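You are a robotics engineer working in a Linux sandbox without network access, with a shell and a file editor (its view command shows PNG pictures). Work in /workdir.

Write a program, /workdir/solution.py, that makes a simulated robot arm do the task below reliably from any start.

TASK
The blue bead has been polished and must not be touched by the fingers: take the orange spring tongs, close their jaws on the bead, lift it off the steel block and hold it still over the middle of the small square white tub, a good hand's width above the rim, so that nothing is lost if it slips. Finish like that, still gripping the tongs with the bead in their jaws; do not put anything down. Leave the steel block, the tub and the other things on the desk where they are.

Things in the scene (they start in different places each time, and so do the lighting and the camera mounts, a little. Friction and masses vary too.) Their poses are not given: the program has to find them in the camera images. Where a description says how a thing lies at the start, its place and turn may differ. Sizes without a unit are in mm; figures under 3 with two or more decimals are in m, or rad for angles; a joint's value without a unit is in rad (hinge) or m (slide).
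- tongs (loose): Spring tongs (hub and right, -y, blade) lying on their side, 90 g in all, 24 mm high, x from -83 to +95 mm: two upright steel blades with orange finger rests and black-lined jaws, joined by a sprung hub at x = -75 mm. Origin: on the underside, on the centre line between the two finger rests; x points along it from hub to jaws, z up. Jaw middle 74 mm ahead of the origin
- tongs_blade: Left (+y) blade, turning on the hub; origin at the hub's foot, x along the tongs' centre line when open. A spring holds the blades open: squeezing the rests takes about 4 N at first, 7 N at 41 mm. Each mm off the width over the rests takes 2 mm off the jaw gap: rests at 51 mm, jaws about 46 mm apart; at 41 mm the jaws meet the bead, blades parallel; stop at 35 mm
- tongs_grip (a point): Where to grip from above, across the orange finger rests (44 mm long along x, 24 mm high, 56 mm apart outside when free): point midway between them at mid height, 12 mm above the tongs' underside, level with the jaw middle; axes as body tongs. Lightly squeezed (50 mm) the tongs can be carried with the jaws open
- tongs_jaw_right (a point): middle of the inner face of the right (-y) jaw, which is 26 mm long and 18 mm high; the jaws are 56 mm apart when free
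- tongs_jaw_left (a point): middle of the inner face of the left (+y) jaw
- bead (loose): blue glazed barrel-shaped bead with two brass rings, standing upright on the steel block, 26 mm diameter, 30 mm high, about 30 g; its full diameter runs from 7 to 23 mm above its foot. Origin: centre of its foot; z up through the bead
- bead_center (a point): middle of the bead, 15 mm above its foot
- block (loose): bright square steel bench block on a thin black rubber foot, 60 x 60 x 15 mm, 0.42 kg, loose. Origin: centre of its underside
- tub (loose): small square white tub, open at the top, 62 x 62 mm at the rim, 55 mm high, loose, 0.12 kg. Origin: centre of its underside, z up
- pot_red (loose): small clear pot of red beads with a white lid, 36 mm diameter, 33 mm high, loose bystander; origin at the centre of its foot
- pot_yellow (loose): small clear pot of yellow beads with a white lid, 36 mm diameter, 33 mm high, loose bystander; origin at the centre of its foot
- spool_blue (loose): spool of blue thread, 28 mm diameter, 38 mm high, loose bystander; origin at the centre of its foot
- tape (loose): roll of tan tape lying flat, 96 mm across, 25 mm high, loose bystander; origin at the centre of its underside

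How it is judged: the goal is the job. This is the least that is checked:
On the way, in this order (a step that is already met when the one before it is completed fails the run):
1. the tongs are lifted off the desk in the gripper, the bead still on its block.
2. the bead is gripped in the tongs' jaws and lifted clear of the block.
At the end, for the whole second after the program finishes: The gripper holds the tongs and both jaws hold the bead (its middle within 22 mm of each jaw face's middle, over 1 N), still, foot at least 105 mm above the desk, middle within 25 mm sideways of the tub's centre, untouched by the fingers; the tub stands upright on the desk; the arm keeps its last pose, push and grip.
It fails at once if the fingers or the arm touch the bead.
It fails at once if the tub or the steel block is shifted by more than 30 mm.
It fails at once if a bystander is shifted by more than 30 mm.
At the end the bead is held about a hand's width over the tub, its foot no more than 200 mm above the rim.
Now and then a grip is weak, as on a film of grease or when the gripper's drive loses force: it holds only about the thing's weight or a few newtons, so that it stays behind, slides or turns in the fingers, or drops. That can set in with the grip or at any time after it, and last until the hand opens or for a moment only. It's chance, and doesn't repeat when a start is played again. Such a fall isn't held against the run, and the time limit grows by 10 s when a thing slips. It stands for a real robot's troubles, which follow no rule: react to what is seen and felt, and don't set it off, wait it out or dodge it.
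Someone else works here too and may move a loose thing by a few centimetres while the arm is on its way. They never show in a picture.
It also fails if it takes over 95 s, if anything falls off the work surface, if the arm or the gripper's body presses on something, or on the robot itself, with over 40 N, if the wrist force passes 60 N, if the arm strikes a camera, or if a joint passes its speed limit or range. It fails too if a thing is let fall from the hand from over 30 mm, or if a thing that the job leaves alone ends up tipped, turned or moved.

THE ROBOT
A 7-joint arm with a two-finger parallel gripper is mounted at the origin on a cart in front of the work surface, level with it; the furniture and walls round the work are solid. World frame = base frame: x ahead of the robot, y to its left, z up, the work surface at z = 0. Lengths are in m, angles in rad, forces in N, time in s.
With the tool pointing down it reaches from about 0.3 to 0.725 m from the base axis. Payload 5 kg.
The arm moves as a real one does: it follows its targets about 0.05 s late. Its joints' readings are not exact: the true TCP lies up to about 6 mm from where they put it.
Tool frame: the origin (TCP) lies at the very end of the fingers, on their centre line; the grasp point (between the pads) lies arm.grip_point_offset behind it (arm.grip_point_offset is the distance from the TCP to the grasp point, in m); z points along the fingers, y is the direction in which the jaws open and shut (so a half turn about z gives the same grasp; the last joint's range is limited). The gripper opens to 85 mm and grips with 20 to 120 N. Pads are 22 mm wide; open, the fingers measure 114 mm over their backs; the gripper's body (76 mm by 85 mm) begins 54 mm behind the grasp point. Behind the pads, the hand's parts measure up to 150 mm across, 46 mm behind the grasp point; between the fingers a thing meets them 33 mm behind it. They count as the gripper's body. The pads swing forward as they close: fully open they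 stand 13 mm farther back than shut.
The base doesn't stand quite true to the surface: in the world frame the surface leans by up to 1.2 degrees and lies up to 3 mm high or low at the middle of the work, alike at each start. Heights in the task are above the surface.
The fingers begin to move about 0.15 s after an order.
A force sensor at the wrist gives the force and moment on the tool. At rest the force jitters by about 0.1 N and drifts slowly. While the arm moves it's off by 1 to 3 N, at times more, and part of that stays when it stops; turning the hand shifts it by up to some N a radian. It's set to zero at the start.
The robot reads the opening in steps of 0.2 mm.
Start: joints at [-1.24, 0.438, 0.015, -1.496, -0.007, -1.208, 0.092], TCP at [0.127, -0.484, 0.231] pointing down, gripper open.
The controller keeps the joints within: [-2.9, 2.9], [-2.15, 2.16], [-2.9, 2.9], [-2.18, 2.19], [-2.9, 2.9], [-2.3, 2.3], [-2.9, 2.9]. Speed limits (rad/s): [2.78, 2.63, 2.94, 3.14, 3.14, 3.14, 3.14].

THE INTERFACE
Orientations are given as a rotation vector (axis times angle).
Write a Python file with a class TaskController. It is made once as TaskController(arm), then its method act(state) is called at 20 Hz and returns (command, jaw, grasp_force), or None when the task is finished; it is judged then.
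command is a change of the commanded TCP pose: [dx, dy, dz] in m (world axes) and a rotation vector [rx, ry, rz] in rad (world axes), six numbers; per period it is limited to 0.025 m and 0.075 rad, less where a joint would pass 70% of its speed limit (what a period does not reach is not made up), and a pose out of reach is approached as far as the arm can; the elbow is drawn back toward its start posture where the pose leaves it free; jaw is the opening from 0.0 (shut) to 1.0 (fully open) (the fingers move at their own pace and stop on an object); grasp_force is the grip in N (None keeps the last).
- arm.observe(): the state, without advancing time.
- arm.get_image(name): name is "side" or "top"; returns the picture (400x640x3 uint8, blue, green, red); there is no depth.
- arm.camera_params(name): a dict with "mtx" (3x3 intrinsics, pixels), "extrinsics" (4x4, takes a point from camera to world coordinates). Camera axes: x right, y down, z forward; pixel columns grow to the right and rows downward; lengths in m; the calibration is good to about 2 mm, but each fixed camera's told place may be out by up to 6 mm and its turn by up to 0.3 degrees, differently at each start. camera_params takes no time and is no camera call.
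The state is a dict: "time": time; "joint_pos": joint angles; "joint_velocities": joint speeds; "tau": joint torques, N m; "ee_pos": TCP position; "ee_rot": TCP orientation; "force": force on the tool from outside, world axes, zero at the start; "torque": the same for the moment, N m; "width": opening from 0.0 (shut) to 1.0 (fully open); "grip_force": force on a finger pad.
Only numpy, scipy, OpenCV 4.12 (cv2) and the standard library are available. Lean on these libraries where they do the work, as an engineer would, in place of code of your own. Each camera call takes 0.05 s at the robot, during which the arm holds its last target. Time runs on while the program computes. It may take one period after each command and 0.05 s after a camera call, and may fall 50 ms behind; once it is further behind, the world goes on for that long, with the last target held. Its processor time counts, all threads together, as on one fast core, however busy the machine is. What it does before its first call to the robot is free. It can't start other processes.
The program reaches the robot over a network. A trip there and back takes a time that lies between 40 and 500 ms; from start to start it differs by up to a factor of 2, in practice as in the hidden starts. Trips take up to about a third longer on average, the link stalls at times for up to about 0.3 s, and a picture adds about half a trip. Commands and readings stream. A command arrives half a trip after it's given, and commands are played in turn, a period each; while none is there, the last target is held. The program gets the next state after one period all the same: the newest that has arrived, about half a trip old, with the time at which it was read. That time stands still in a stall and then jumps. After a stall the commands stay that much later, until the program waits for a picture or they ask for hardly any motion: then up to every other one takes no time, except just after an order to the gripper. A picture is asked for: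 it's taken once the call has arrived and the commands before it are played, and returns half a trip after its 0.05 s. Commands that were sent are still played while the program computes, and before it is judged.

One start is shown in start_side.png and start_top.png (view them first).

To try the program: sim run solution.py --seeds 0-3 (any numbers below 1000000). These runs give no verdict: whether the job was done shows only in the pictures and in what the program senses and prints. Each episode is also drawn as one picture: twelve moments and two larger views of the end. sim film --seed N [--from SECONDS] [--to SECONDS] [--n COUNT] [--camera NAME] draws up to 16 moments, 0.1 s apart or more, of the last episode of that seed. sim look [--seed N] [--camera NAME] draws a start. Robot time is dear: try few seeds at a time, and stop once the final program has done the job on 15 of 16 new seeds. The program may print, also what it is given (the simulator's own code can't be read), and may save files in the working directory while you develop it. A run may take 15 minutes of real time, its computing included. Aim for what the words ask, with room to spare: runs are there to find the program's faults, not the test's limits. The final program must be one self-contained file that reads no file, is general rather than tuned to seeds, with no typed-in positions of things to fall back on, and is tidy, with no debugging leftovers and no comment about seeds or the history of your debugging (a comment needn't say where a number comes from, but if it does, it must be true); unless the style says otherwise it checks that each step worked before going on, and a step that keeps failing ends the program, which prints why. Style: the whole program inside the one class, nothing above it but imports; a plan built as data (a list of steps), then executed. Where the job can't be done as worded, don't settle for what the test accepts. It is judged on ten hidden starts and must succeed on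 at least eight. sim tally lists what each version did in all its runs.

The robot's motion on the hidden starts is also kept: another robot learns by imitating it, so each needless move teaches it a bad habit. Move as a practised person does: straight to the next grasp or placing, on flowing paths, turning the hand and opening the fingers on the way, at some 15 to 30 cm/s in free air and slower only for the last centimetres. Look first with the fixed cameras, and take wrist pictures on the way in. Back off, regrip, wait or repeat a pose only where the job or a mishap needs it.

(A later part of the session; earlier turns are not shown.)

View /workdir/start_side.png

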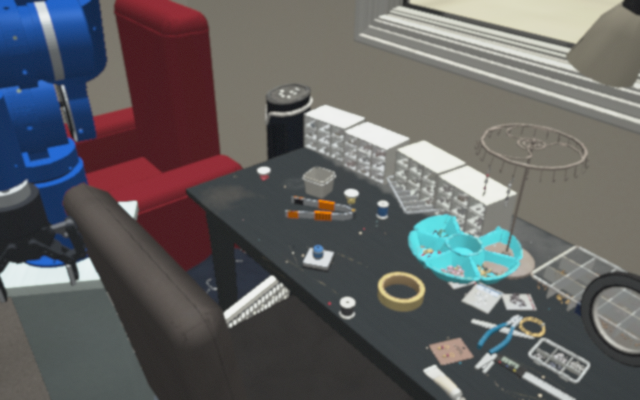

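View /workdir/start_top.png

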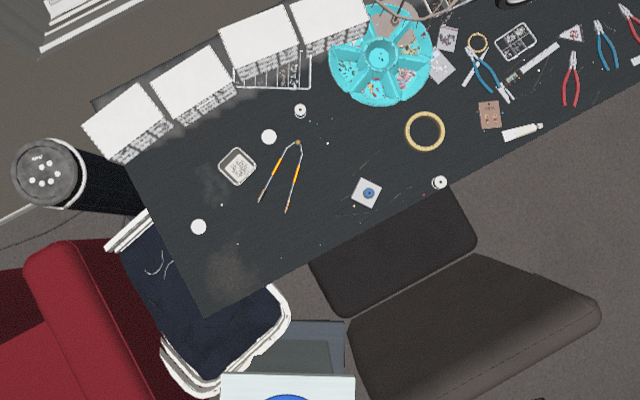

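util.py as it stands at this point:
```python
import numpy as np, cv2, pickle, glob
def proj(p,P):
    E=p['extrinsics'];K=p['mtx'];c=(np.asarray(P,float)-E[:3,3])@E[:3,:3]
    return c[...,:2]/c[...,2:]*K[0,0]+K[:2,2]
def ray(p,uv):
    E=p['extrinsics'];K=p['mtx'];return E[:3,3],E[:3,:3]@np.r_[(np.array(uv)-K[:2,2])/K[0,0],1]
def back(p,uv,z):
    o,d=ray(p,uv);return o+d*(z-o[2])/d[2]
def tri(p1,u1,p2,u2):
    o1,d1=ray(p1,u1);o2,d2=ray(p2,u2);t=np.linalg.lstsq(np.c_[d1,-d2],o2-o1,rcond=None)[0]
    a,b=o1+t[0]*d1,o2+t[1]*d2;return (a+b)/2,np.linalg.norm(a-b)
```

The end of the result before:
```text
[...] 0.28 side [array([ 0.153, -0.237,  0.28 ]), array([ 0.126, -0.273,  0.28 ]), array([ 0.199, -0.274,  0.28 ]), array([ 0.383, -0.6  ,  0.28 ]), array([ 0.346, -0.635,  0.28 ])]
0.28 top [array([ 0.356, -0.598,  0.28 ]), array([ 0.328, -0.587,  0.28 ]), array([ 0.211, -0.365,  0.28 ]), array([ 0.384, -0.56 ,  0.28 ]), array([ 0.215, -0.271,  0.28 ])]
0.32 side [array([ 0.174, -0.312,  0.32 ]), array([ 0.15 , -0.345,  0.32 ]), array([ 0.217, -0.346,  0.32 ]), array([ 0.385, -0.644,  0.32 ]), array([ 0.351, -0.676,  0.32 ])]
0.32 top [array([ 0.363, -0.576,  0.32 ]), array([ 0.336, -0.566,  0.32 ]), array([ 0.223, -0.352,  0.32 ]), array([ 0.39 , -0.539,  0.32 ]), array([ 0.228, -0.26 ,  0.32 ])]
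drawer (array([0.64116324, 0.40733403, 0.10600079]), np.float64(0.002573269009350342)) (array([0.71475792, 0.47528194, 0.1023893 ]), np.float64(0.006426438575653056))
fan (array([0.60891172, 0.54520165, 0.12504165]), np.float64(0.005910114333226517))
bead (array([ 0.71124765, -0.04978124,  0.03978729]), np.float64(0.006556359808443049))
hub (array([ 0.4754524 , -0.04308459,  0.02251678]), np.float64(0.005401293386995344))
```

```bash
cd /workdir; cat > exp1.py <<'E'
import numpy as np, cv2, pickle, os
from scipy.spatial.transform import Rotation as R
def back(p,uv,z):
    E=p['extrinsics'];K=p['mtx'];o=E[:3,3];d=E[:3,:3]@np.r_[(np.array(uv)-K[:2,2])/K[0,0],1];return o+d*(z-o[2])/d[2]
class TaskController:
    def __init__(s, arm):
        s.arm=arm; s.g=s.run(); s.jaw=1.; s.log=[]; s.pics=[]; s.f=20
    def act(s, st):
        s.st=st
        try: c=next(s.g)
        except StopIteration:
            pickle.dump(dict(log=s.log,pics=s.pics),open(f'/workdir/data/e1_{len(os.listdir("/workdir/data"))}.pkl','wb')); return None
        s.log.append(dict(st,cp=s.p.copy(),cy=s.yaw,jaw=s.jaw))
        return c,s.jaw,s.f
    def snap(s,tag):
        r={c:s.arm.get_image(c) for c in('top','side')}
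        r.update(topp=s.arm.camera_params('top'),sidep=s.arm.camera_params('side'),st=s.arm.observe(),tag=tag);s.pics.append(r)
        st=r['st'];print(tag,round(st['time'],2),st['ee_pos'].round(4),s.p.round(4),st['force'].round(2),st['torque'].round(3),round(st['width']*85,1),round(st['grip_force'],1),st['joint_pos'].round(2));return r
    def move(s,p,yaw,v=.2):
        p0,y0=s.p.copy(),s.yaw;n=int(max(np.linalg.norm(p-p0)/v,abs(yaw-y0)/.8,.3)*1.5*20)
        for i in range(1,n+1):
            u=i/n;u=u*u*(3-2*u);q=p0+(p-p0)*u;y=y0+(yaw-y0)*u
            c=np.r_[q-s.p,0,0,y-s.yaw];s.p,s.yaw=q,y;yield c
    def wait(s,n):
        for i in range(n): yield np.zeros(6)
    def touch(s):
        yield from s.wait(12)
        f0=s.st['force'][2]
        while s.st['force'][2]-f0<3 and s.p[2]>-.025:
            s.p[2]-=.00025; yield np.r_[0,0,-.00025,0,0,0]
        print('touch',s.st['ee_pos'].round(4),s.p.round(4),s.st['force'].round(1))
        yield from s.wait(12)
        print('  rest',s.st['ee_pos'].round(4),s.p.round(4),s.st['force'].round(1))
    def run(s):
        s.p=s.st['ee_pos'].copy();M=R.from_rotvec(s.st['ee_rot']).as_matrix();s.yaw=np.arctan2(M[1,0],M[0,0])
        r=s.snap('start');im=r['top'];T=r['topp']
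        hsv=cv2.cvtColor(im,cv2.COLOR_BGR2HSV)
        m=cv2.inRange(hsv,(8,170,170),(24,255,255));n,l,stt,c=cv2.connectedComponentsWithStats(m)
        idx=[i for i in np.argsort(-stt[:,4])[1:] if c[i][0]<430 and c[i][1]>90][:2]
        a,b=[back(T,c[i],.02) for i in idx];g=(a+b)/2;d=(a-b)[:2];d/=np.linalg.norm(d);h=np.array([d[1],-d[0],0])
        def sc(h):
            E=T['extrinsics'];q=(g-.075*h-E[:3,3])@E[:3,:3];u=(q[:2]/q[2]*T['mtx'][0,0]+T['mtx'][:2,2]).round().astype(int);return im[u[1]-1:u[1]+2,u[0]-1:u[0]+2,2].mean()
        if sc(-h)>sc(h):h=-h
        head=np.arctan2(h[1],h[0]);yaw=(head+np.pi/2)%np.pi-np.pi/2
        m=cv2.inRange(hsv,(98,80,120),(112,255,255));m[:100]=0;m[340:]=0;m[:,430:]=0;n,l,stt,c=cv2.connectedComponentsWithStats(m);i=np.argsort(-stt[:,4])[1];B=back(T,c[i],.04)
        print(g,head,B)
        yield from s.move(np.r_[s.p[:2],.34],s.yaw)
        yield from s.move(np.r_[.42,-.15,.33],yaw)
        yield from s.move(np.r_[g[:2],.09],yaw); yield from s.wait(4)
        s.snap('hover')
        yield from s.move(np.r_[g[:2],.04],yaw); yield from s.wait(4)
        s.snap('low')
        s.jaw=68/85
        yield from s.move(np.r_[g[:2],.008],yaw,.05)
        yield from s.touch()
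        yield from s.move(s.p+[0,0,.008],yaw)
        s.snap('down')
        s.jaw=50/85; yield from s.wait(25)
        s.snap('grip');z=s.p[2]
        yield from s.move(s.p+[0,0,.07],yaw); yield from s.wait(10)
        s.snap('lift')
        nh=np.arctan2(B[1],B[0]);dy=(nh-head+np.pi)%(2*np.pi)-np.pi
        if abs(yaw+dy-nh)>2.5: dy=0;nh=head
        h=np.array([np.cos(nh),np.sin(nh),0])
        yield from s.move(np.r_[(B-.074*h)[:2],z+.06],yaw+dy); yield from s.wait(10)
        s.snap('overbead')
        yield from s.move(np.r_[(B-.074*h)[:2],z+.022],s.yaw,.03); yield from s.wait(10)
        s.snap('atbead')
        s.jaw=.3; yield from s.wait(25)
        s.snap('closed')
        yield from s.move(s.p+[0,0,.13],s.yaw); yield from s.wait(10)
        s.snap('up')
E
sim run exp1.py --seeds 0; ls data pics
```

```text
seed 0: ran (33.86 s)
  peaks (forces smoothed over 0.04 s; joint_speed as a share of its limit): {'wrist_N': 39.35, 'joint_speed': 0.21}
  printed:
    start 0.83 [ 0.1265 -0.4834  0.2308] [ 0.1265 -0.4833  0.2308] [-0.   -0.04  0.06] [-0.     0.005 -0.008] 85.1 0.0 [-1.24  0.44  0.02 -1.5  -0.01 -1.21  0.09]
    [ 0.54210678 -0.07816303  0.02      ] -0.4900353826861057 [ 0.71299796 -0.05007269  0.04      ]
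    hover 8.16 [ 0.5421 -0.0792  0.0907] [ 0.5421 -0.0782  0.09  ] [-4.39 -0.91 -0.22] [-0.01   0.154  0.027] 85.1 0.0 [-0.15  0.67  0.13 -1.55 -0.11 -0.93  0.51]
    low 9.78 [ 0.5427 -0.0785  0.0406] [ 0.5421 -0.0782  0.04  ] [-4.76 -1.17 -0.29] [-0.045  0.175  0.029] 85.1 0.0 [-0.13  0.75  0.1  -1.58 -0.1  -0.82  0.5 ]
    touch [ 0.5422 -0.0786 -0.0124] [ 0.5421 -0.0782 -0.0148] [-6.1  0.9 11.1]
      rest [ 0.5422 -0.0787 -0.0127] [ 0.5421 -0.0782 -0.0148] [-11.7   5.4  34.3]
    down 17.91 [ 0.5422 -0.0786 -0.0064] [ 0.5421 -0.0782 -0.0068] [-5.08 -1.03 -0.6 ] [-0.022  0.18   0.036] 68.0 0.0 [-0.08  0.85  0.03 -1.56 -0.03 -0.73  0.45]
    grip 20.13 [ 0.5426 -0.0784 -0.0058] [ 0.5421 -0.0782 -0.0068] [-3.86 -3.21  8.2 ] [-0.597 -0.014  0.054] 50.1 4.7 [-0.08  0.85  0.03 -1.56 -0.03 -0.73  0.45]
    lift 22.1 [ 0.5423 -0.0787  0.0641] [ 0.5421 -0.0782  0.0632] [-4.84 -0.88 -0.57] [-0.032  0.166  0.015] 50.1 4.4 [-0.08  0.73  0.03 -1.53 -0.03 -0.87  0.44]
    overbead 24.32 [ 0.639  -0.0453  0.0535] [ 0.6392 -0.0449  0.0532] [-6.28 -2.97 -1.13] [-0.114  0.232  0.05 ] 50.1 4.4 [-0.1   0.9   0.19 -1.21 -0.17 -1.05  0.17]
    atbead 27.77 [ 0.6389 -0.0453  0.0152] [ 0.6392 -0.0449  0.0152] [-6.4  -2.77 -1.07] [-0.098  0.221  0.037] 50.1 4.4 [-0.08  0.96  0.15 -1.21 -0.15 -0.99  0.16]
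    closed 29.99 [ 0.6392 -0.0452  0.0152] [ 0.6392 -0.0449  0.0152] [-6.32 -2.75 -1.27] [-0.107  0.247  0.052] 40.0 24.7 [-0.08  0.96  0.15 -1.21 -0.14 -0.99  0.15]
    up 32.42 [ 0.64   -0.0449  0.1461] [ 0.6392 -0.0449  0.1452] [-6.44 -2.62 -1.17] [-0.068  0.257  0.049] 40.0 24.7 [-0.09  0.8   0.17 -1.1  -0.13 -1.25  0.14]
seed 0 drawn, picture: /workdir/pics/film_3_0.png
1 run
data:
e1_2.pkl
p0_862.pkl
p1_863.pkl

pics:
film_3_0.png
look_1.png
look_10.png
look_11.png
look_12.png
look_13.png
look_14.png
look_2.png
look_3.png
look_4.png
look_5.png
look_6.png
look_7.png
look_8.png
look_9.png
```

View /workdir/pics/film_3_0.png

```bash
cd /workdir; cat > show.py <<'E'
from util import *
import sys
d=pickle.load(open(sys.argv[1],'rb'));o=[]
for r in d['pics'][1:]:
    row=[]
    for c in('top','side'):
        if c not in r: continue
        u=proj(r[c+'p'],r['st']['ee_pos']+[0,0,.04]).astype(int)
        im=cv2.getRectSubPix(r[c],(160,130),(float(u[0]),float(u[1])));im=cv2.resize(im,None,fx=3,fy=3,interpolation=cv2.INTER_CUBIC)
        cv2.putText(im,r['tag'],(5,20),0,.7,(0,255,255))
        q=(proj(r[c+'p'],r['st']['ee_pos'])-u+[80,65])*3;cv2.circle(im,(int(q[0]),int(q[1])),3,(0,255,0));row.append(im)
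    o.append(np.hstack(row))
if len(o)%2:o.append(o[0]*0)
cv2.imwrite('m1.png',np.vstack([np.hstack(o[i:i+2]) for i in range(0,len(o),2)]))
E
python3 show.py data/e1_2.pkl
```

View /workdir/m1.png

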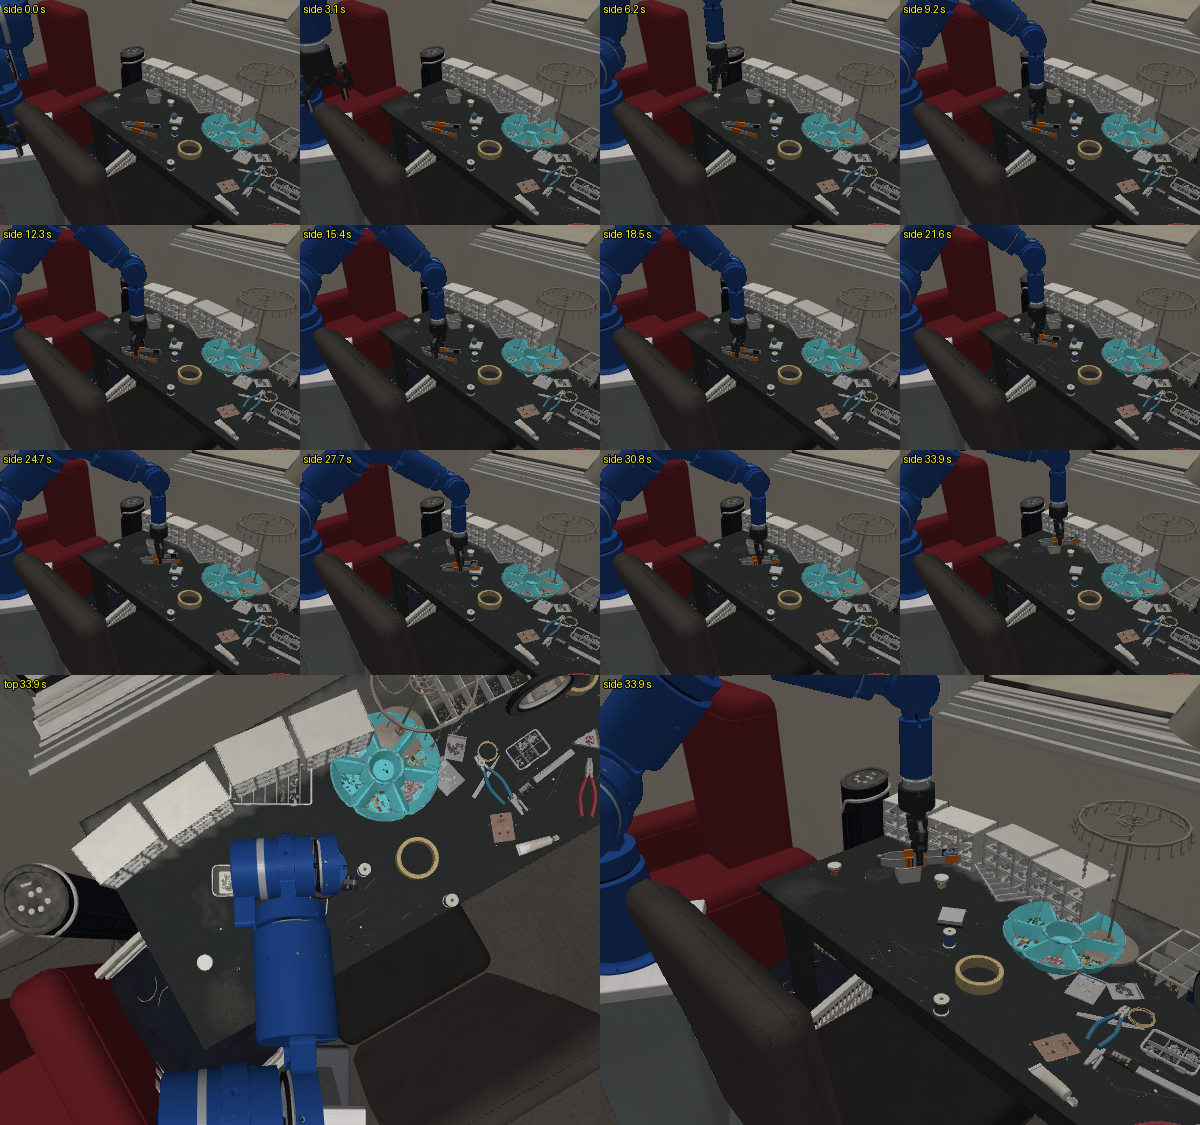

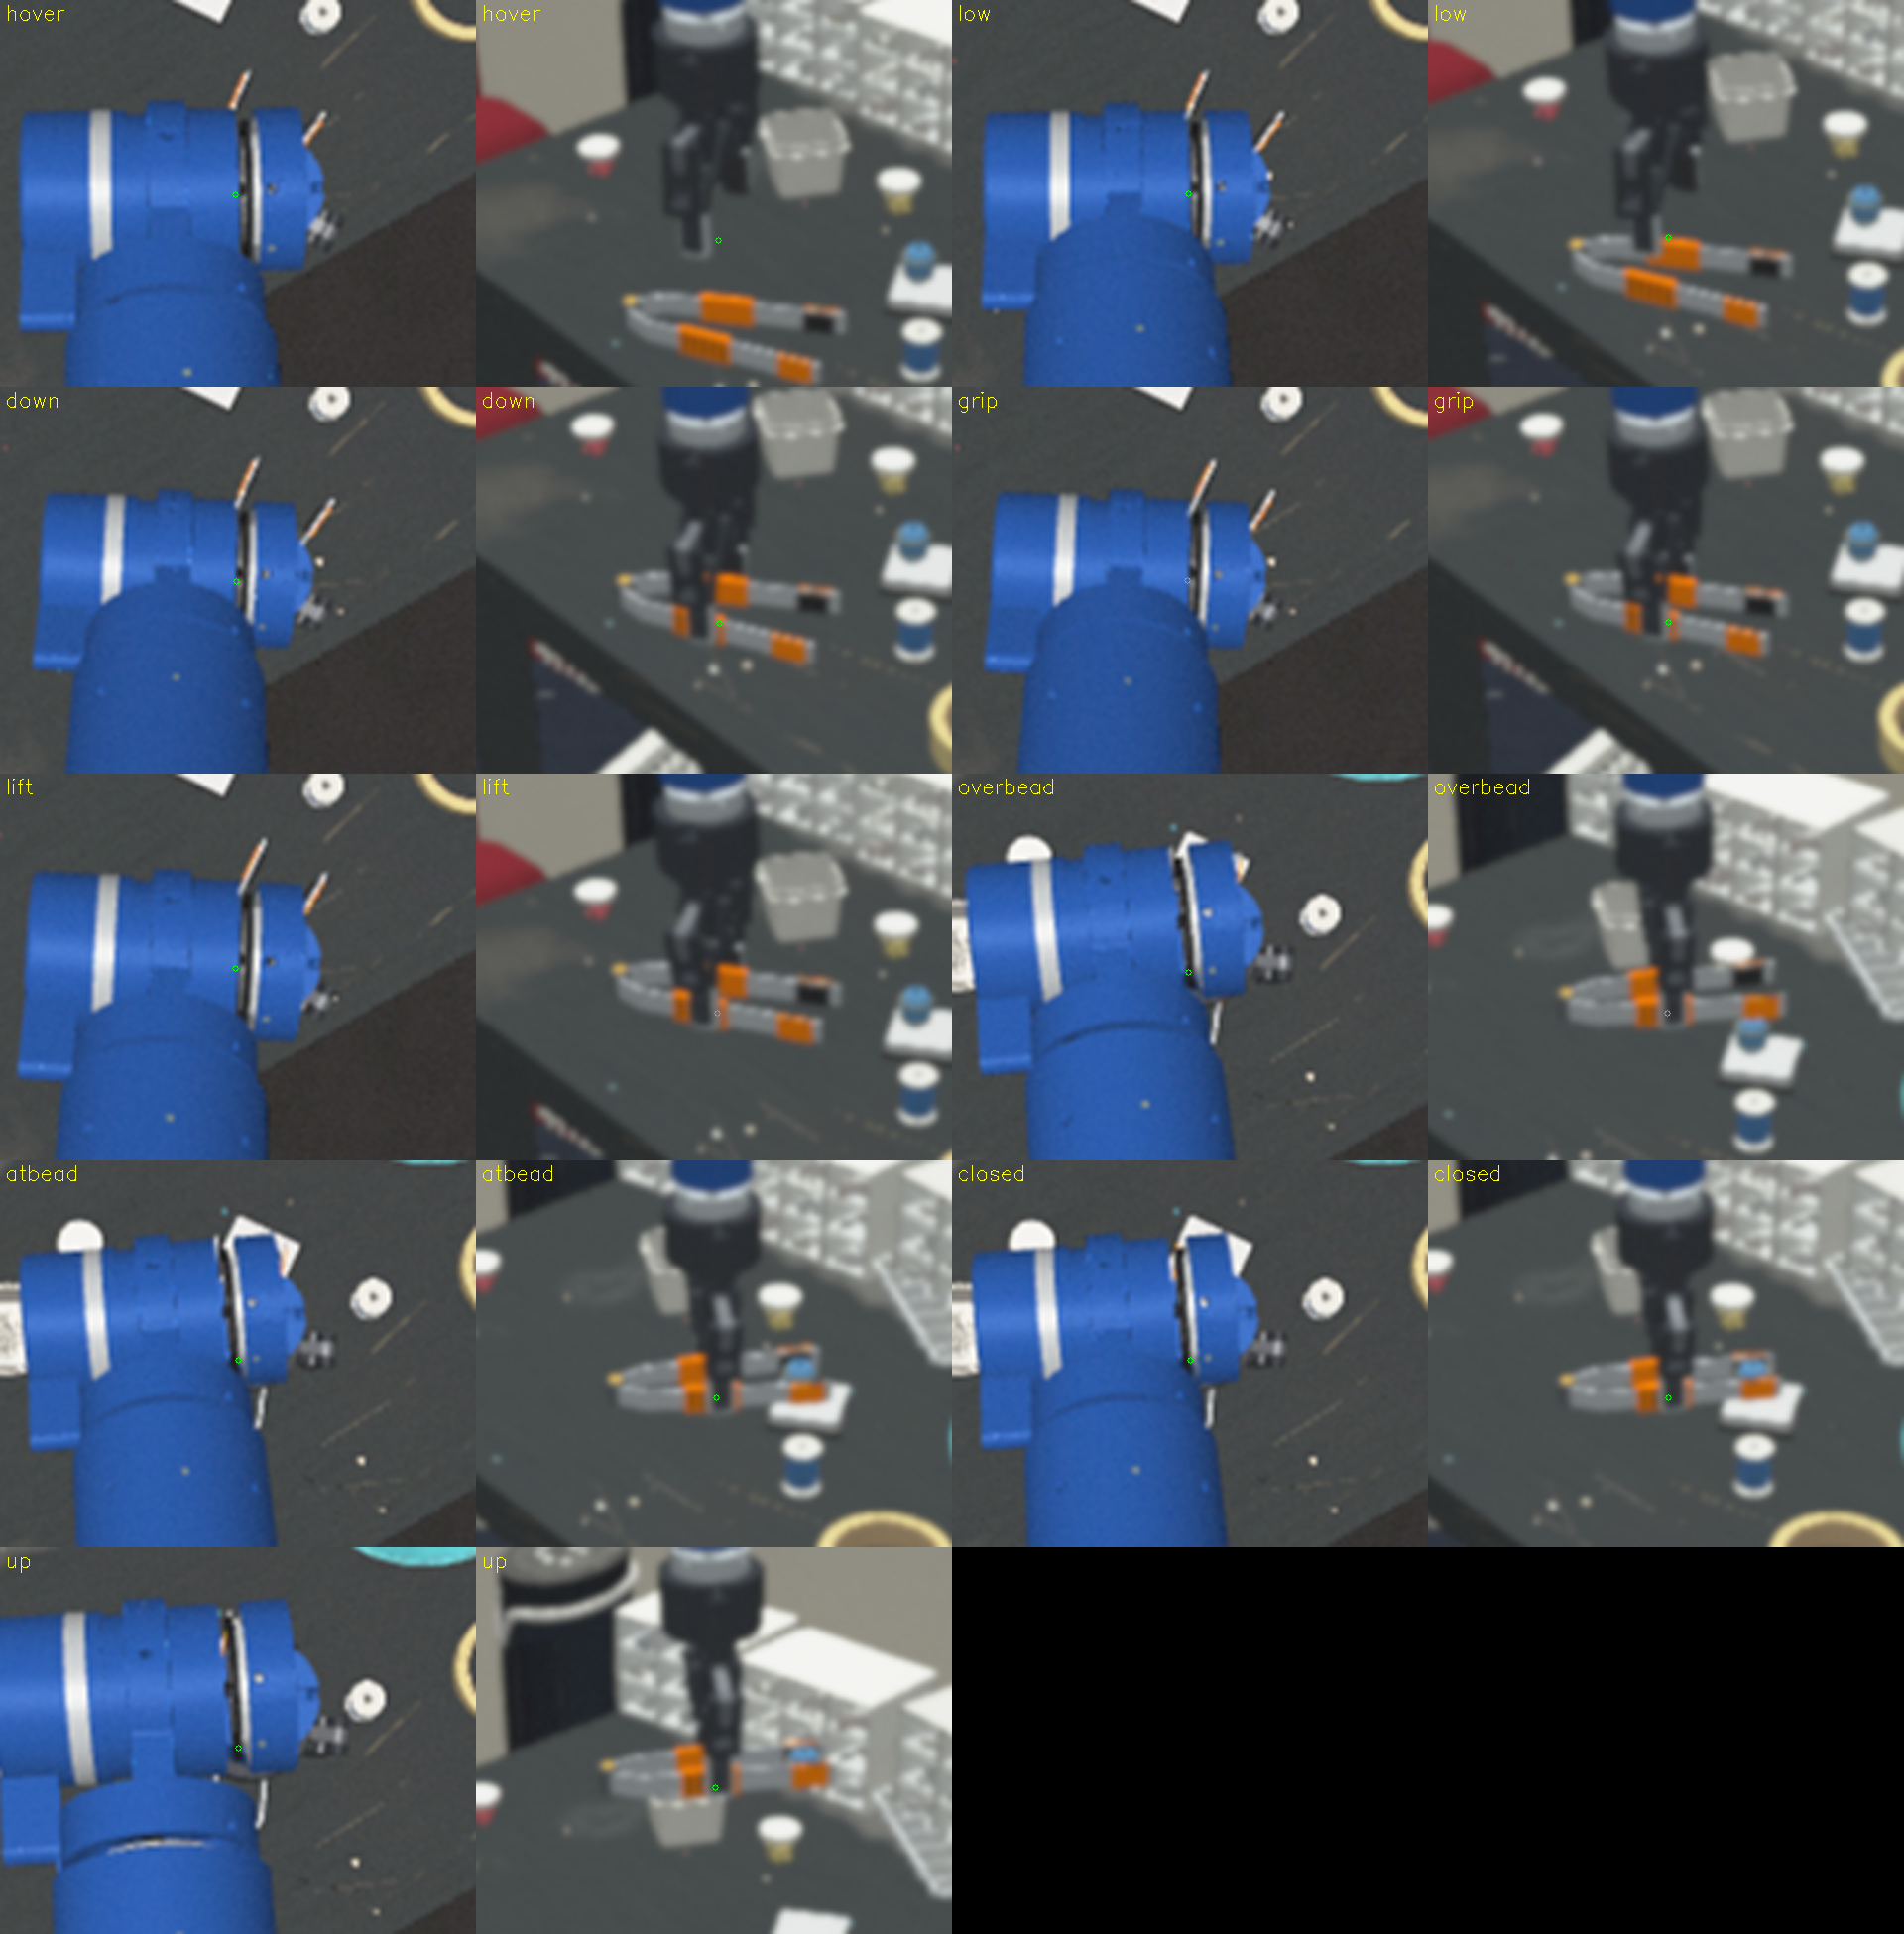

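```bash
cd /workdir; python3 - <<'E'
s=open('exp1.py').read()
s=s[:s.index("        hsv=cv2.cvtColor")].replace(".00025",".00013").replace("f0<3","f0<1.5").replace("e1_","e2_").replace("        yield from s.wait(12)\n        print('  rest'","        print('  rest'").replace("for c in('top','side')}","for c in(('top','side') if tag=='start' else ('side',))}")
s+='''        m=(im.max(2)<115).astype(np.uint8);m=cv2.morphologyEx(m,cv2.MORPH_CLOSE,np.ones((2,2)));D=cv2.distanceTransform(m,cv2.DIST_L2,5)
        pts=[]
        for c in [(.6,-.17),(.67,0.),(.6,.22),(.38,.17),(.5,.0)]:
            best=None
            for dx in np.arange(-.04,.041,.01):
              for dy in np.arange(-.04,.041,.01):
                g=np.array([c[0]+dx,c[1]+dy,0]);E=T['extrinsics'];q=(g-E[:3,3])@E[:3,:3];u=(q[:2]/q[2]*T['mtx'][0,0]+T['mtx'][:2,2]).round().astype(int)
                sc=min(D[u[1],u[0]],22)-100*np.hypot(dx,dy)
                if best is None or sc>best[0]:best=(sc,g,D[u[1],u[0]])
            if best[2]>17: pts.append(best[1])
        s.jaw=0
        yield from s.move(np.r_[s.p[:2],.34],s.yaw)
        yield from s.move(np.r_[.42,-.15,.33],0)
        for g in pts:
            yield from s.move(np.r_[g[:2],.08],0,.3)
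            yield from s.move(np.r_[g[:2],.008],0,.1)
            yield from s.touch()
            yield from s.move(s.p+[0,0,.004],0)
            s.snap('t')
            yield from s.move(np.r_[g[:2],.08],0,.3)
'''
open('exp2.py','w').write(s)
E
sim run exp2.py --seeds 1-3 | grep -v rest
```

```text
seed 1: ran (59.09 s)
  peaks (forces smoothed over 0.04 s; joint_speed as a share of its limit): {'wrist_N': 38.87, 'joint_speed': 0.33}
  printed:
    start 1.02 [ 0.1264 -0.4834  0.2308] [ 0.1265 -0.4833  0.2308] [-0.08  0.02 -0.07] [-0.     0.     0.009] 85.1 0.0 [-1.24  0.44  0.02 -1.5  -0.01 -1.21  0.09]
    touch [ 0.5998 -0.1704 -0.006 ] [ 0.6    -0.17   -0.0076] [-2.3  6.6  7.1]
    t 15.33 [ 0.5999 -0.1704 -0.006 ] [ 0.6    -0.17   -0.0036] [-6.4   7.78 14.22] [0.565 1.572 0.062] 0.0 7.1 [-0.27  0.96  0.11 -1.28 -0.12 -0.91 -0.13]
    touch [ 0.6599 -0.0199 -0.0079] [ 0.66   -0.02   -0.0094] [2.  5.  1.9]
    t 25.99 [ 0.6599 -0.0199 -0.0081] [ 0.66   -0.02   -0.0054] [-2.41  5.72 19.14] [0.142 0.81  0.078] 0.0 9.5 [-0.04  1.03  0.16 -1.12 -0.16 -1.    0.13]
    touch [ 0.5599  0.2595 -0.0086] [ 0.56    0.26   -0.0102] [2.1 5.8 4.9]
    t 37.6 [ 0.5599  0.2595 -0.0087] [ 0.56    0.26   -0.0062] [-1.88  5.66 21.31] [0.173 0.685 0.066] 0.0 10.6 [ 0.45  0.96  0.1  -1.31 -0.11 -0.88  0.57]
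    touch [ 0.3801  0.1696 -0.0043] [ 0.38    0.17   -0.0059] [0.8 4.8 4.9]
    t 47.11 [ 0.3802  0.1696 -0.0043] [ 0.38    0.17   -0.0019] [-4.57  6.11  9.76] [0.308 1.175 0.058] 0.0 4.8 [ 0.59  0.7  -0.09 -1.96  0.12 -0.48  0.41]
    touch [ 0.5003 -0.0105 -0.005 ] [ 0.5    -0.01   -0.0067] [4.3 5.4 2.8]
    t 56.97 [ 0.5004 -0.0105 -0.0052] [ 0.5    -0.01   -0.0027] [-3.24  7.71 32.63] [0.488 0.954 0.098] 0.0 16.3 [ 0.08  0.79 -0.02 -1.71  0.03 -0.64  0.04]
seed 2: ran (60.7 s)
  peaks (forces smoothed over 0.04 s; joint_speed as a share of its limit): {'wrist_N': 43.58, 'joint_speed': 0.33}; upsets: ['tongs was moved 19 mm at 7.8 s']
  printed:
    start 1.18 [ 0.1264 -0.4833  0.2308] [ 0.1265 -0.4834  0.2308] [-0.06 -0.03 -0.06] [ 0.002 -0.001  0.007] 85.1 0.0 [-1.24  0.44  0.02 -1.5  -0.01 -1.21  0.09]
    touch [ 0.5999 -0.1903 -0.0058] [ 0.6    -0.19   -0.0076] [-2.   2.4  4. ]
    t 15.61 [ 0.5999 -0.1903 -0.0059] [ 0.6    -0.19   -0.0036] [-7.94  4.85 15.57] [ 0.578  1.572 -0.016] 0.0 7.7 [-0.3   0.97  0.12 -1.26 -0.12 -0.92 -0.16]
    touch [ 0.6804  0.0397 -0.0088] [ 0.68    0.04   -0.0107] [0.9 1.6 4.4]
    t 27.28 [ 0.6804  0.0398 -0.0089] [ 0.68    0.04   -0.0067] [-3.73  2.12 21.61] [ 0.086  0.785 -0.017] 0.0 10.8 [ 0.04  1.08  0.19 -1.02 -0.19 -1.06  0.22]
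    touch [ 0.5599  0.2599 -0.0086] [ 0.56    0.26   -0.0103] [-0.9  4.1  4.1]
    t 38.83 [ 0.56    0.2599 -0.0087] [ 0.56    0.26   -0.0063] [-5.03  1.47 24.75] [-0.063  1.004 -0.024] 0.0 12.2 [ 0.45  0.96  0.1  -1.31 -0.11 -0.88  0.58]
    touch [ 0.38    0.1697 -0.0043] [ 0.38   0.17  -0.006] [-0.8  1.6  5.3]
    t 48.48 [ 0.3801  0.1696 -0.0043] [ 0.38   0.17  -0.002] [-6.83  3.11 13.39] [ 0.293  1.369 -0.006] 0.0 6.7 [ 0.59  0.7  -0.09 -1.96  0.12 -0.48  0.41]
    touch [ 5.003e-01 -5.000e-04 -5.100e-03] [ 0.5     0.     -0.0071] [0.3 1.9 7.3]
    t 58.52 [ 5.005e-01 -4.000e-04 -5.300e-03] [ 0.5     0.     -0.0031] [-7.91  4.39 37.28] [ 0.488  1.537 -0.011] 0.0 18.6 [ 0.1   0.79 -0.02 -1.71  0.03 -0.64  0.06]
seed 3: ran (37.77 s)
  peaks (forces smoothed over 0.04 s; joint_speed as a share of its limit): {'wrist_N': 30.4, 'joint_speed': 0.29}; upsets: ['tongs was moved 25 mm at 5.9 s']
  printed:
    start 0.79 [ 0.1265 -0.4834  0.2308] [ 0.1265 -0.4833  0.2308] [-0.11  0.01  0.01] [-0.008  0.009 -0.004] 85.1 0.0 [-1.24  0.44  0.02 -1.5  -0.01 -1.21  0.09]
    touch [ 0.6698  0.0196 -0.0085] [ 0.67    0.02   -0.0098] [-5.8  0.3  6.4]
    t 16.26 [ 0.6698  0.0196 -0.0085] [ 0.67    0.02   -0.0058] [-10.3   -1.07  10.49] [-0.199  1.787 -0.002] 0.0 5.2 [ 0.01  1.05  0.17 -1.07 -0.17 -1.03  0.19]
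    touch [ 0.3801  0.1697 -0.0043] [ 0.38    0.17   -0.0056] [-2.   0.4  4.2]
    t 26.12 [ 0.3801  0.1694 -0.0041] [ 0.38    0.17   -0.0016] [-1.5   0.6  -0.52] [-0.017  0.036 -0.001] 0.0 0.0 [ 0.59  0.7  -0.09 -1.96  0.12 -0.48  0.41]
    touch [ 5.003e-01 -3.000e-04 -5.100e-03] [ 0.5     0.     -0.0066] [-1.7  0.8  4.7]
    t 35.74 [ 5.003e-01 -4.000e-04 -5.200e-03] [ 0.5     0.     -0.0026] [-5.09  2.57 23.88] [ 0.418  0.837 -0.01 ] 0.0 12.1 [ 0.1   0.79 -0.02 -1.71  0.03 -0.64  0.06]
seed 1 drawn, picture: /workdir/pics/film_6_1.png
seed 2 drawn, picture: /workdir/pics/film_6_2.png
seed 3 drawn, picture: /workdir/pics/film_6_3.png
3 run
```

```bash
cd /workdir; ls data; python3 - <<'E'
from util import *
np.set_printoptions(suppress=True,precision=4,linewidth=200)
P=[]
for f in sorted(glob.glob('data/e2_*')):
    d=pickle.load(open(f,'rb'));L=d['log']
    print(f)
    for r in d['pics'][1:]:
        t=r['st']['time'];W=[l for l in L if t-3<l['time']<t]
        k=next(i for i,l in enumerate(W) if l['force'][2]-W[0]['force'][2]>1.5);P.append(W[k]['ee_pos'])
    for l in L:
        if 4.5<l['time']<8.2 and int(l['time']*20)%6==0: print(round(l['time'],2),l['ee_pos'])
P=np.array(P);A=np.c_[np.ones(len(P)),P[:,0]-.55,P[:,1]];c=np.linalg.lstsq(A,P[:,2],rcond=None)[0];print(c,(A@c-P[:,2])*1000)
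d=pickle.load(open('data/e2_3.pkl','rb'))
for l in d['log']:
    if 14<l['time']<16.6: print(round(l['time'],3),l['ee_pos'][2].round(4),l['cp'][2].round(4),l['force'])
d=pickle.load(open('data/e1_2.pkl','rb'))
for l in d['log']:
    if 17.8<l['time']<21 or 27.7<l['time']<29: print(round(l['time'],3),l['ee_pos'][2].round(4),round(l['jaw']*85),round(l['width']*85,1),round(l['grip_force'],1),l['force'],l['torque'])
E
```

```bash
cd /workdir; python3 - <<'E'
from util import *
o=[]
for f in ['data/e1_2.pkl']+sorted(glob.glob('data/e2_*')):
    d=pickle.load(open(f,'rb'))
    for r in d['pics'][1:6]:
        u=proj(r['sidep'],r['st']['ee_pos']+[0,0,.13])
        im=cv2.resize(cv2.getRectSubPix(r['side'],(70,130),(float(u[0]),float(u[1]))),None,fx=4,fy=4,interpolation=cv2.INTER_CUBIC)
        for z in (0,.1,.15,.2):
            q=(proj(r['sidep'],r['st']['ee_pos']+[0,0,z])-u+[35,65])*4;cv2.circle(im,(int(q[0]),int(q[1])),2,(0,255,0),-1)
        o.append(im)
cv2.imwrite('m1.png',np.vstack([np.hstack(o[i:i+6]) for i in (0,6,12)]))
E
```

View /workdir/m1.png

```text
e1_2.pkl
e2_3.pkl
e2_4.pkl
e2_5.pkl
p0_862.pkl
p1_863.pkl
data/e2_3.pkl
4.54 [ 0.3889 -0.185   0.3328]
4.84 [ 0.4116 -0.1618  0.3306]
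5.14 [ 0.4222 -0.1475  0.3304]
5.44 [ 0.4273 -0.1447  0.3225]
5.74 [ 0.4636 -0.1204  0.2844]
6.04 [ 0.5141 -0.0873  0.2322]
6.34 [ 0.5713 -0.0483  0.1743]
6.64 [ 0.6231 -0.013   0.1216]
6.94 [0.6617 0.0123 0.085 ]
7.24 [0.6702 0.02   0.0769]
7.54 [0.6726 0.0197 0.063 ]
7.84 [0.6697 0.0199 0.0281]
8.14 [0.6695 0.0196 0.0085]
data/e2_4.pkl
4.53 [ 0.3523 -0.2244  0.3342]
4.83 [ 0.3837 -0.1896  0.3336]
5.12 [ 0.409  -0.1651  0.3306]
5.42 [ 0.4215 -0.1484  0.3304]
5.72 [ 0.4249 -0.1515  0.323 ]
6.03 [ 0.4621 -0.1545  0.2703]
6.33 [ 0.5132 -0.1602  0.1973]
6.62 [ 0.562  -0.1675  0.126 ]
6.92 [ 0.5925 -0.1722  0.0807]
7.22 [ 0.6027 -0.1695  0.0767]
7.53 [ 0.6012 -0.1712  0.0503]
7.83 [ 0.5999 -0.1703  0.0196]
8.12 [ 0.5991 -0.1701  0.0073]
data/e2_5.pkl
4.52 [ 0.3284 -0.2534  0.3342]
4.82 [ 0.361  -0.2121  0.3342]
5.12 [ 0.3935 -0.1805  0.332 ]
5.42 [ 0.4138 -0.1586  0.3307]
5.72 [ 0.4221 -0.1477  0.3304]
6.02 [ 0.4335 -0.1538  0.312 ]
6.33 [ 0.4751 -0.1623  0.2515]
6.62 [ 0.5258 -0.174   0.179 ]
6.92 [ 0.5688 -0.187   0.1153]
7.22 [ 0.5948 -0.1933  0.0777]
7.52 [ 0.6046 -0.1891  0.0761]
7.83 [ 0.6003 -0.1907  0.0439]
8.12 [ 0.5999 -0.1901  0.0159]
[-0.0061 -0.019  -0.008 ] [-0.0991 -0.0187 -0.1309  0.2471 -0.1477  0.1892  0.0046 -0.1135  0.2298 -0.1682  0.1684 -0.0016 -0.1592]
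14.042 -0.0051 -0.0066 [-1.578   0.2681 -0.2465]
14.092 -0.0052 -0.0067 [-1.7059  0.2542 -0.3408]
14.133 -0.0053 -0.0068 [-1.6543  0.3116 -0.3008]
14.192 -0.0055 -0.0069 [-1.4922  0.2705 -0.2886]
14.242 -0.0056 -0.0071 [-1.5076  0.2082 -0.4755]
14.292 -0.0057 -0.0072 [-1.3786  0.2946 -0.3821]
14.342 -0.0059 -0.0073 [-1.3896  0.2654 -0.4401]
14.392 -0.006 -0.0075 [-1.5368  0.0904 -0.2197]
14.442 -0.0061 -0.0076 [-1.2882  0.1116 -0.4421]
14.483 -0.0063 -0.0077 [-1.442   0.0785 -0.4484]
14.533 -0.0064 -0.0079 [-1.5922  0.141  -0.3478]
14.592 -0.0066 -0.008 [-1.6137  0.1088 -0.3201]
14.642 -0.0067 -0.0081 [-1.7458 -0.0204 -0.4239]
14.692 -0.0068 -0.0082 [-1.7277  0.144  -0.4886]
14.733 -0.0069 -0.0084 [-1.7727  0.2644 -0.2788]
14.792 -0.007 -0.0085 [-1.7855  0.1897 -0.4833]
14.842 -0.0071 -0.0086 [-2.5034 -0.1641 -0.3963]
14.883 -0.0073 -0.0088 [-1.7116  0.135  -0.2637]
14.933 -0.0074 -0.0089 [-1.8124  0.0616 -0.2807]
14.992 -0.0076 -0.009 [-1.7412  0.101  -0.4284]
15.033 -0.0077 -0.0092 [-1.8342  0.0058 -0.5864]
15.092 -0.0079 -0.0093 [-1.7676 -0.0727 -0.4648]
15.142 -0.008 -0.0094 [-1.6977  0.0769 -0.2973]
15.192 -0.0081 -0.0095 [-1.5216  0.0141 -0.3384]
15.242 -0.0082 -0.0097 [-1.8548 -0.0358 -0.1931]
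15.292 -0.0083 -0.0098 [-1.5718 -0.0498  0.188 ]
15.342 -0.0085 -0.0097 [-5.8217  0.2736  6.4496]
15.392 -0.0085 -0.0093 [-5.2674  0.9304  8.2635]
15.442 -0.0085 -0.0088 [-4.8679  0.7122  8.0052]
15.492 -0.0085 -0.0081 [-4.651   0.8002  9.1825]
15.533 -0.0085 -0.0075 [-5.0354  0.9561 10.7418]
15.592 -0.0085 -0.0068 [-9.8351  1.3285 11.9529]
15.642 -0.0085 -0.0063 [-10.8309   2.1691  17.9783]
15.692 -0.0086 -0.0059 [-11.547    2.1127  16.936 ]
15.742 -0.0086 -0.0058 [-11.1851   2.0303  16.1692]
15.792 -0.0086 -0.0029 [-10.4092   0.2061  16.1197]
16.308 -0.0085 0.005 [-10.2971  -0.9671  10.381 ]
16.358 -0.0085 0.0164 [-10.3604  -1.0557  10.431 ]
16.408 -0.0085 0.03 [-10.369   -1.0734  10.4423]
16.458 -0.0085 0.0442 [-10.3357  -0.981   10.4086]
16.508 -0.0085 0.0578 [-10.2702  -1.0872  10.2992]
16.558 -0.0085 0.0692 [-10.445   -1.014   10.3898]
17.958 -0.0064 50 68.0 0.0 [-5.0177 -1.0682 -0.564 ] [-0.04    0.1695  0.03  ]
18.008 -0.0063 50 68.0 0.0 [-5.0301 -1.0921 -0.4223] [-0.0317  0.1916  0.0271]
18.058 -0.0063 50 68.0 0.0 [-4.9408 -1.1117 -0.55  ] [-0.0134  0.1706  0.0155]
18.108 -0.0062 50 68.0 0.0 [-4.9533 -1.0367 -0.4792] [-0.0327  0.1694  0.0207]
18.158 -0.0062 50 68.0 0.0 [-4.9522 -1.0725 -0.431 ] [-0.0389  0.1728  0.0297]
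18.208 -0.0062 50 68.0 0.0 [-5.0827 -1.0438 -0.5439] [-0.0304  0.1906  0.0136]
18.258 -0.0062 50 68.0 0.0 [-4.9302 -1.1047 -0.4106] [-0.0415  0.1771  0.0233]
18.308 -0.0062 50 68.0 0.0 [-4.9641 -1.1812 -0.3593] [-0.0427  0.1834  0.0331]
18.35 -0.0062 50 68.0 0.0 [-4.9225 -1.1211 -0.5102] [-0.0311  0.1742  0.0287]
18.408 -0.0062 50 61.1 0.0 [-4.9685 -1.4371 -0.4376] [-0.0683  0.1688  0.0353]
18.458 -0.0061 50 53.8 6.2 [-4.9397 -1.7054 12.7311] [-0.2052  0.0852  0.0315]
18.508 -0.0059 50 50.3 5.9 [-6.809  -0.6848 11.7472] [-0.0679  0.4412  0.0266]
18.558 -0.0058 50 50.1 4.9 [-7.0496 -0.857   6.4589] [-0.0674  0.505   0.0143]
18.608 -0.0057 50 50.1 4.8 [-6.7934 -0.881   5.966 ] [-0.0585  0.4877 -0.0044]
18.658 -0.0058 50 50.1 4.8 [-6.6426 -0.8065  5.7899] [-0.0597  0.5039  0.0035]
18.708 -0.0057 50 50.1 4.8 [-6.712  -0.7513  5.9958] [-0.0589  0.4965  0.002 ]
18.758 -0.0058 50 50.1 4.8 [-6.4817 -2.6797  6.6811] [-0.4381  0.4494  0.002 ]
18.808 -0.0058 50 50.1 4.7 [-5.137  -2.6364  6.8487] [-0.4597  0.2442  0.0373]
18.858 -0.0058 50 50.1 4.7 [-5.1967 -2.631   6.8443] [-0.4575  0.2273  0.0399]
18.908 -0.0058 50 50.1 4.7 [-5.1465 -2.7649  6.8161] [-0.4539  0.2435  0.0317]
18.958 -0.0058 50 50.1 4.7 [-5.2243 -2.8127  6.837 ] [-0.4638  0.2313  0.0204]
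19.008 -0.0058 50 50.1 4.7 [-5.2416 -2.7557  6.6898] [-0.4603  0.2281  0.0271]
19.058 -0.0058 50 50.1 4.7 [-5.2783 -2.7991  6.8772] [-0.4589  0.2419  0.0327]
19.108 -0.0058 50 50.1 4.7 [-5.2056 -2.8812  6.8315] [-0.4723  0.24    0.0328]
19.158 -0.0058 50 50.1 4.8 [-5.34   -2.8237  6.8504] [-0.4739  0.2582 -0.0047]
20.183 -0.0058 50 50.1 4.7 [-3.7826 -3.2108  8.1092] [-0.5932 -0.0154  0.0509]
20.233 -0.0058 50 50.1 4.7 [-3.7518 -3.258   8.1073] [-0.5867 -0.0144  0.0386]
20.283 -0.0058 50 50.1 4.7 [-3.8996 -3.2895  8.1794] [-0.5769 -0.0097  0.0579]
20.333 -0.0058 50 50.1 4.7 [-3.8099 -3.1845  8.1846] [-0.5937 -0.0086  0.0301]
20.383 -0.0058 50 50.1 4.7 [-3.789  -3.1947  8.1642] [-0.5994 -0.017   0.0467]
20.433 -0.0058 50 50.1 4.7 [-3.7374 -3.2831  8.1352] [-0.5986  0.0061  0.0407]
20.483 -0.0057 50 50.1 4.4 [-2.8328 -1.593   2.7376] [-0.2273 -0.0919  0.0563]
20.533 -0.0046 50 50.1 4.4 [-4.6742 -1.3576 -1.8312] [-0.0589  0.1479  0.0172]
20.583 -0.0008 50 50.1 4.4 [-4.6557 -1.0745 -2.43  ] [-0.0285  0.1789  0.0299]
20.633 0.0065 50 50.1 4.4 [-4.9681 -1.699  -2.8285] [-0.0489  0.1761  0.0244]
20.683 0.0167 50 50.1 4.4 [-4.2665 -1.251  -2.683 ] [-0.0316  0.1744  0.027 ]
20.733 0.0285 50 50.1 4.4 [-5.771  -0.9996 -2.1848] [-0.0493  0.1672  0.0192]
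20.783 0.0407 50 50.1 4.4 [-5.8687 -1.7712 -0.449 ] [-0.027   0.1618  0.0315]
20.833 0.0517 50 50.1 4.4 [-4.8723 -1.1804  0.0551] [-0.0291  0.1492  0.0144]
20.883 0.0608 50 50.1 4.4 [-4.4461 -1.2333 -0.1066] [-0.0357  0.1861  0.0268]
20.933 0.0668 50 50.1 4.4 [-4.9851 -1.3383  0.1269] [-0.0431  0.172   0.0198]
20.983 0.069 50 50.1 4.4 [-4.4059 -1.2017  0.5696] [-0.0402  0.1481  0.0312]
27.817 0.0152 26 50.1 4.4 [-6.4381 -2.8393 -1.0801] [-0.0949  0.2187  0.0547]
27.867 0.0152 26 50.1 4.4 [-6.5341 -2.9236 -1.0805] [-0.0962  0.212   0.0415]
27.917 0.0152 26 50.1 4.4 [-6.4939 -2.8743 -1.0406] [-0.102   0.2223  0.0477]
27.967 0.0151 26 50.1 4.4 [-6.5828 -2.8979 -1.184 ] [-0.0956  0.2255  0.051 ]
28.017 0.0152 26 50.1 4.4 [-6.5258 -2.7707 -1.158 ] [-0.1026  0.2386  0.0504]
28.067 0.0152 26 50.1 4.4 [-6.4563 -2.9277 -1.145 ] [-0.0874  0.2258  0.0441]
28.117 0.0152 26 50.1 4.4 [-6.5859 -2.8407 -1.0779] [-0.115   0.2186  0.0484]
28.167 0.0152 26 50.1 4.4 [-6.4401 -2.7898 -1.0105] [-0.1049  0.2187  0.054 ]
28.217 0.0152 26 49.5 4.4 [-6.4752 -3.0796 -1.1192] [-0.1111  0.2245  0.0587]
28.267 0.0151 26 43.0 5.6 [-6.7277 -2.602  -1.5203] [-0.0659  0.2401  0.0482]
28.317 0.0152 26 40.0 24.8 [-6.8533 -2.6446 -0.9534] [-0.0844  0.2655  0.0453]
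28.367 0.0154 26 40.0 24.7 [-6.4418 -2.7923 -1.0535] [-0.0888  0.2421  0.0198]
28.417 0.0156 26 40.0 24.7 [-6.5754 -2.8694 -0.9721] [-0.1144  0.2273  0.0519]
28.467 0.0157 26 40.0 24.7 [-6.3447 -2.9204 -1.3007] [-0.0954  0.2288  0.0579]
28.517 0.0158 26 40.0 24.7 [-6.414  -3.0782 -1.2529] [-0.0954  0.2429  0.0465]
28.567 0.0158 26 40.0 24.7 [-6.2549 -2.9907 -1.2909] [-0.0902  0.2434  0.0477]
28.617 0.0158 26 40.0 24.7 [-6.2545 -2.8153 -1.3849] [-0.1049  0.2403  0.0562]
28.667 0.0158 26 40.0 24.7 [-6.091  -2.7685 -1.373 ] [-0.0866  0.2355  0.0512]
28.717 0.0158 26 40.0 24.7 [-6.1167 -2.6669 -1.2618] [-0.0929  0.2308  0.0537]
28.767 0.0158 26 40.0 24.7 [-6.2232 -2.7758 -1.2645] [-0.0867  0.23    0.0405]
28.817 0.0158 26 40.0 24.7 [-6.2044 -2.8079 -1.4045] [-0.0871  0.241   0.0572]
28.867 0.0158 26 40.0 24.7 [-6.4002 -2.5979 -1.273 ] [-0.0907  0.2724  0.056 ]
28.917 0.016 26 40.0 24.7 [-6.254  -2.8204 -1.2855] [-0.0951  0.2392  0.0534]
28.967 0.0162 26 40.0 24.7 [-6.0055 -2.6549 -0.946 ] [-0.0998  0.2244  0.0519]
```

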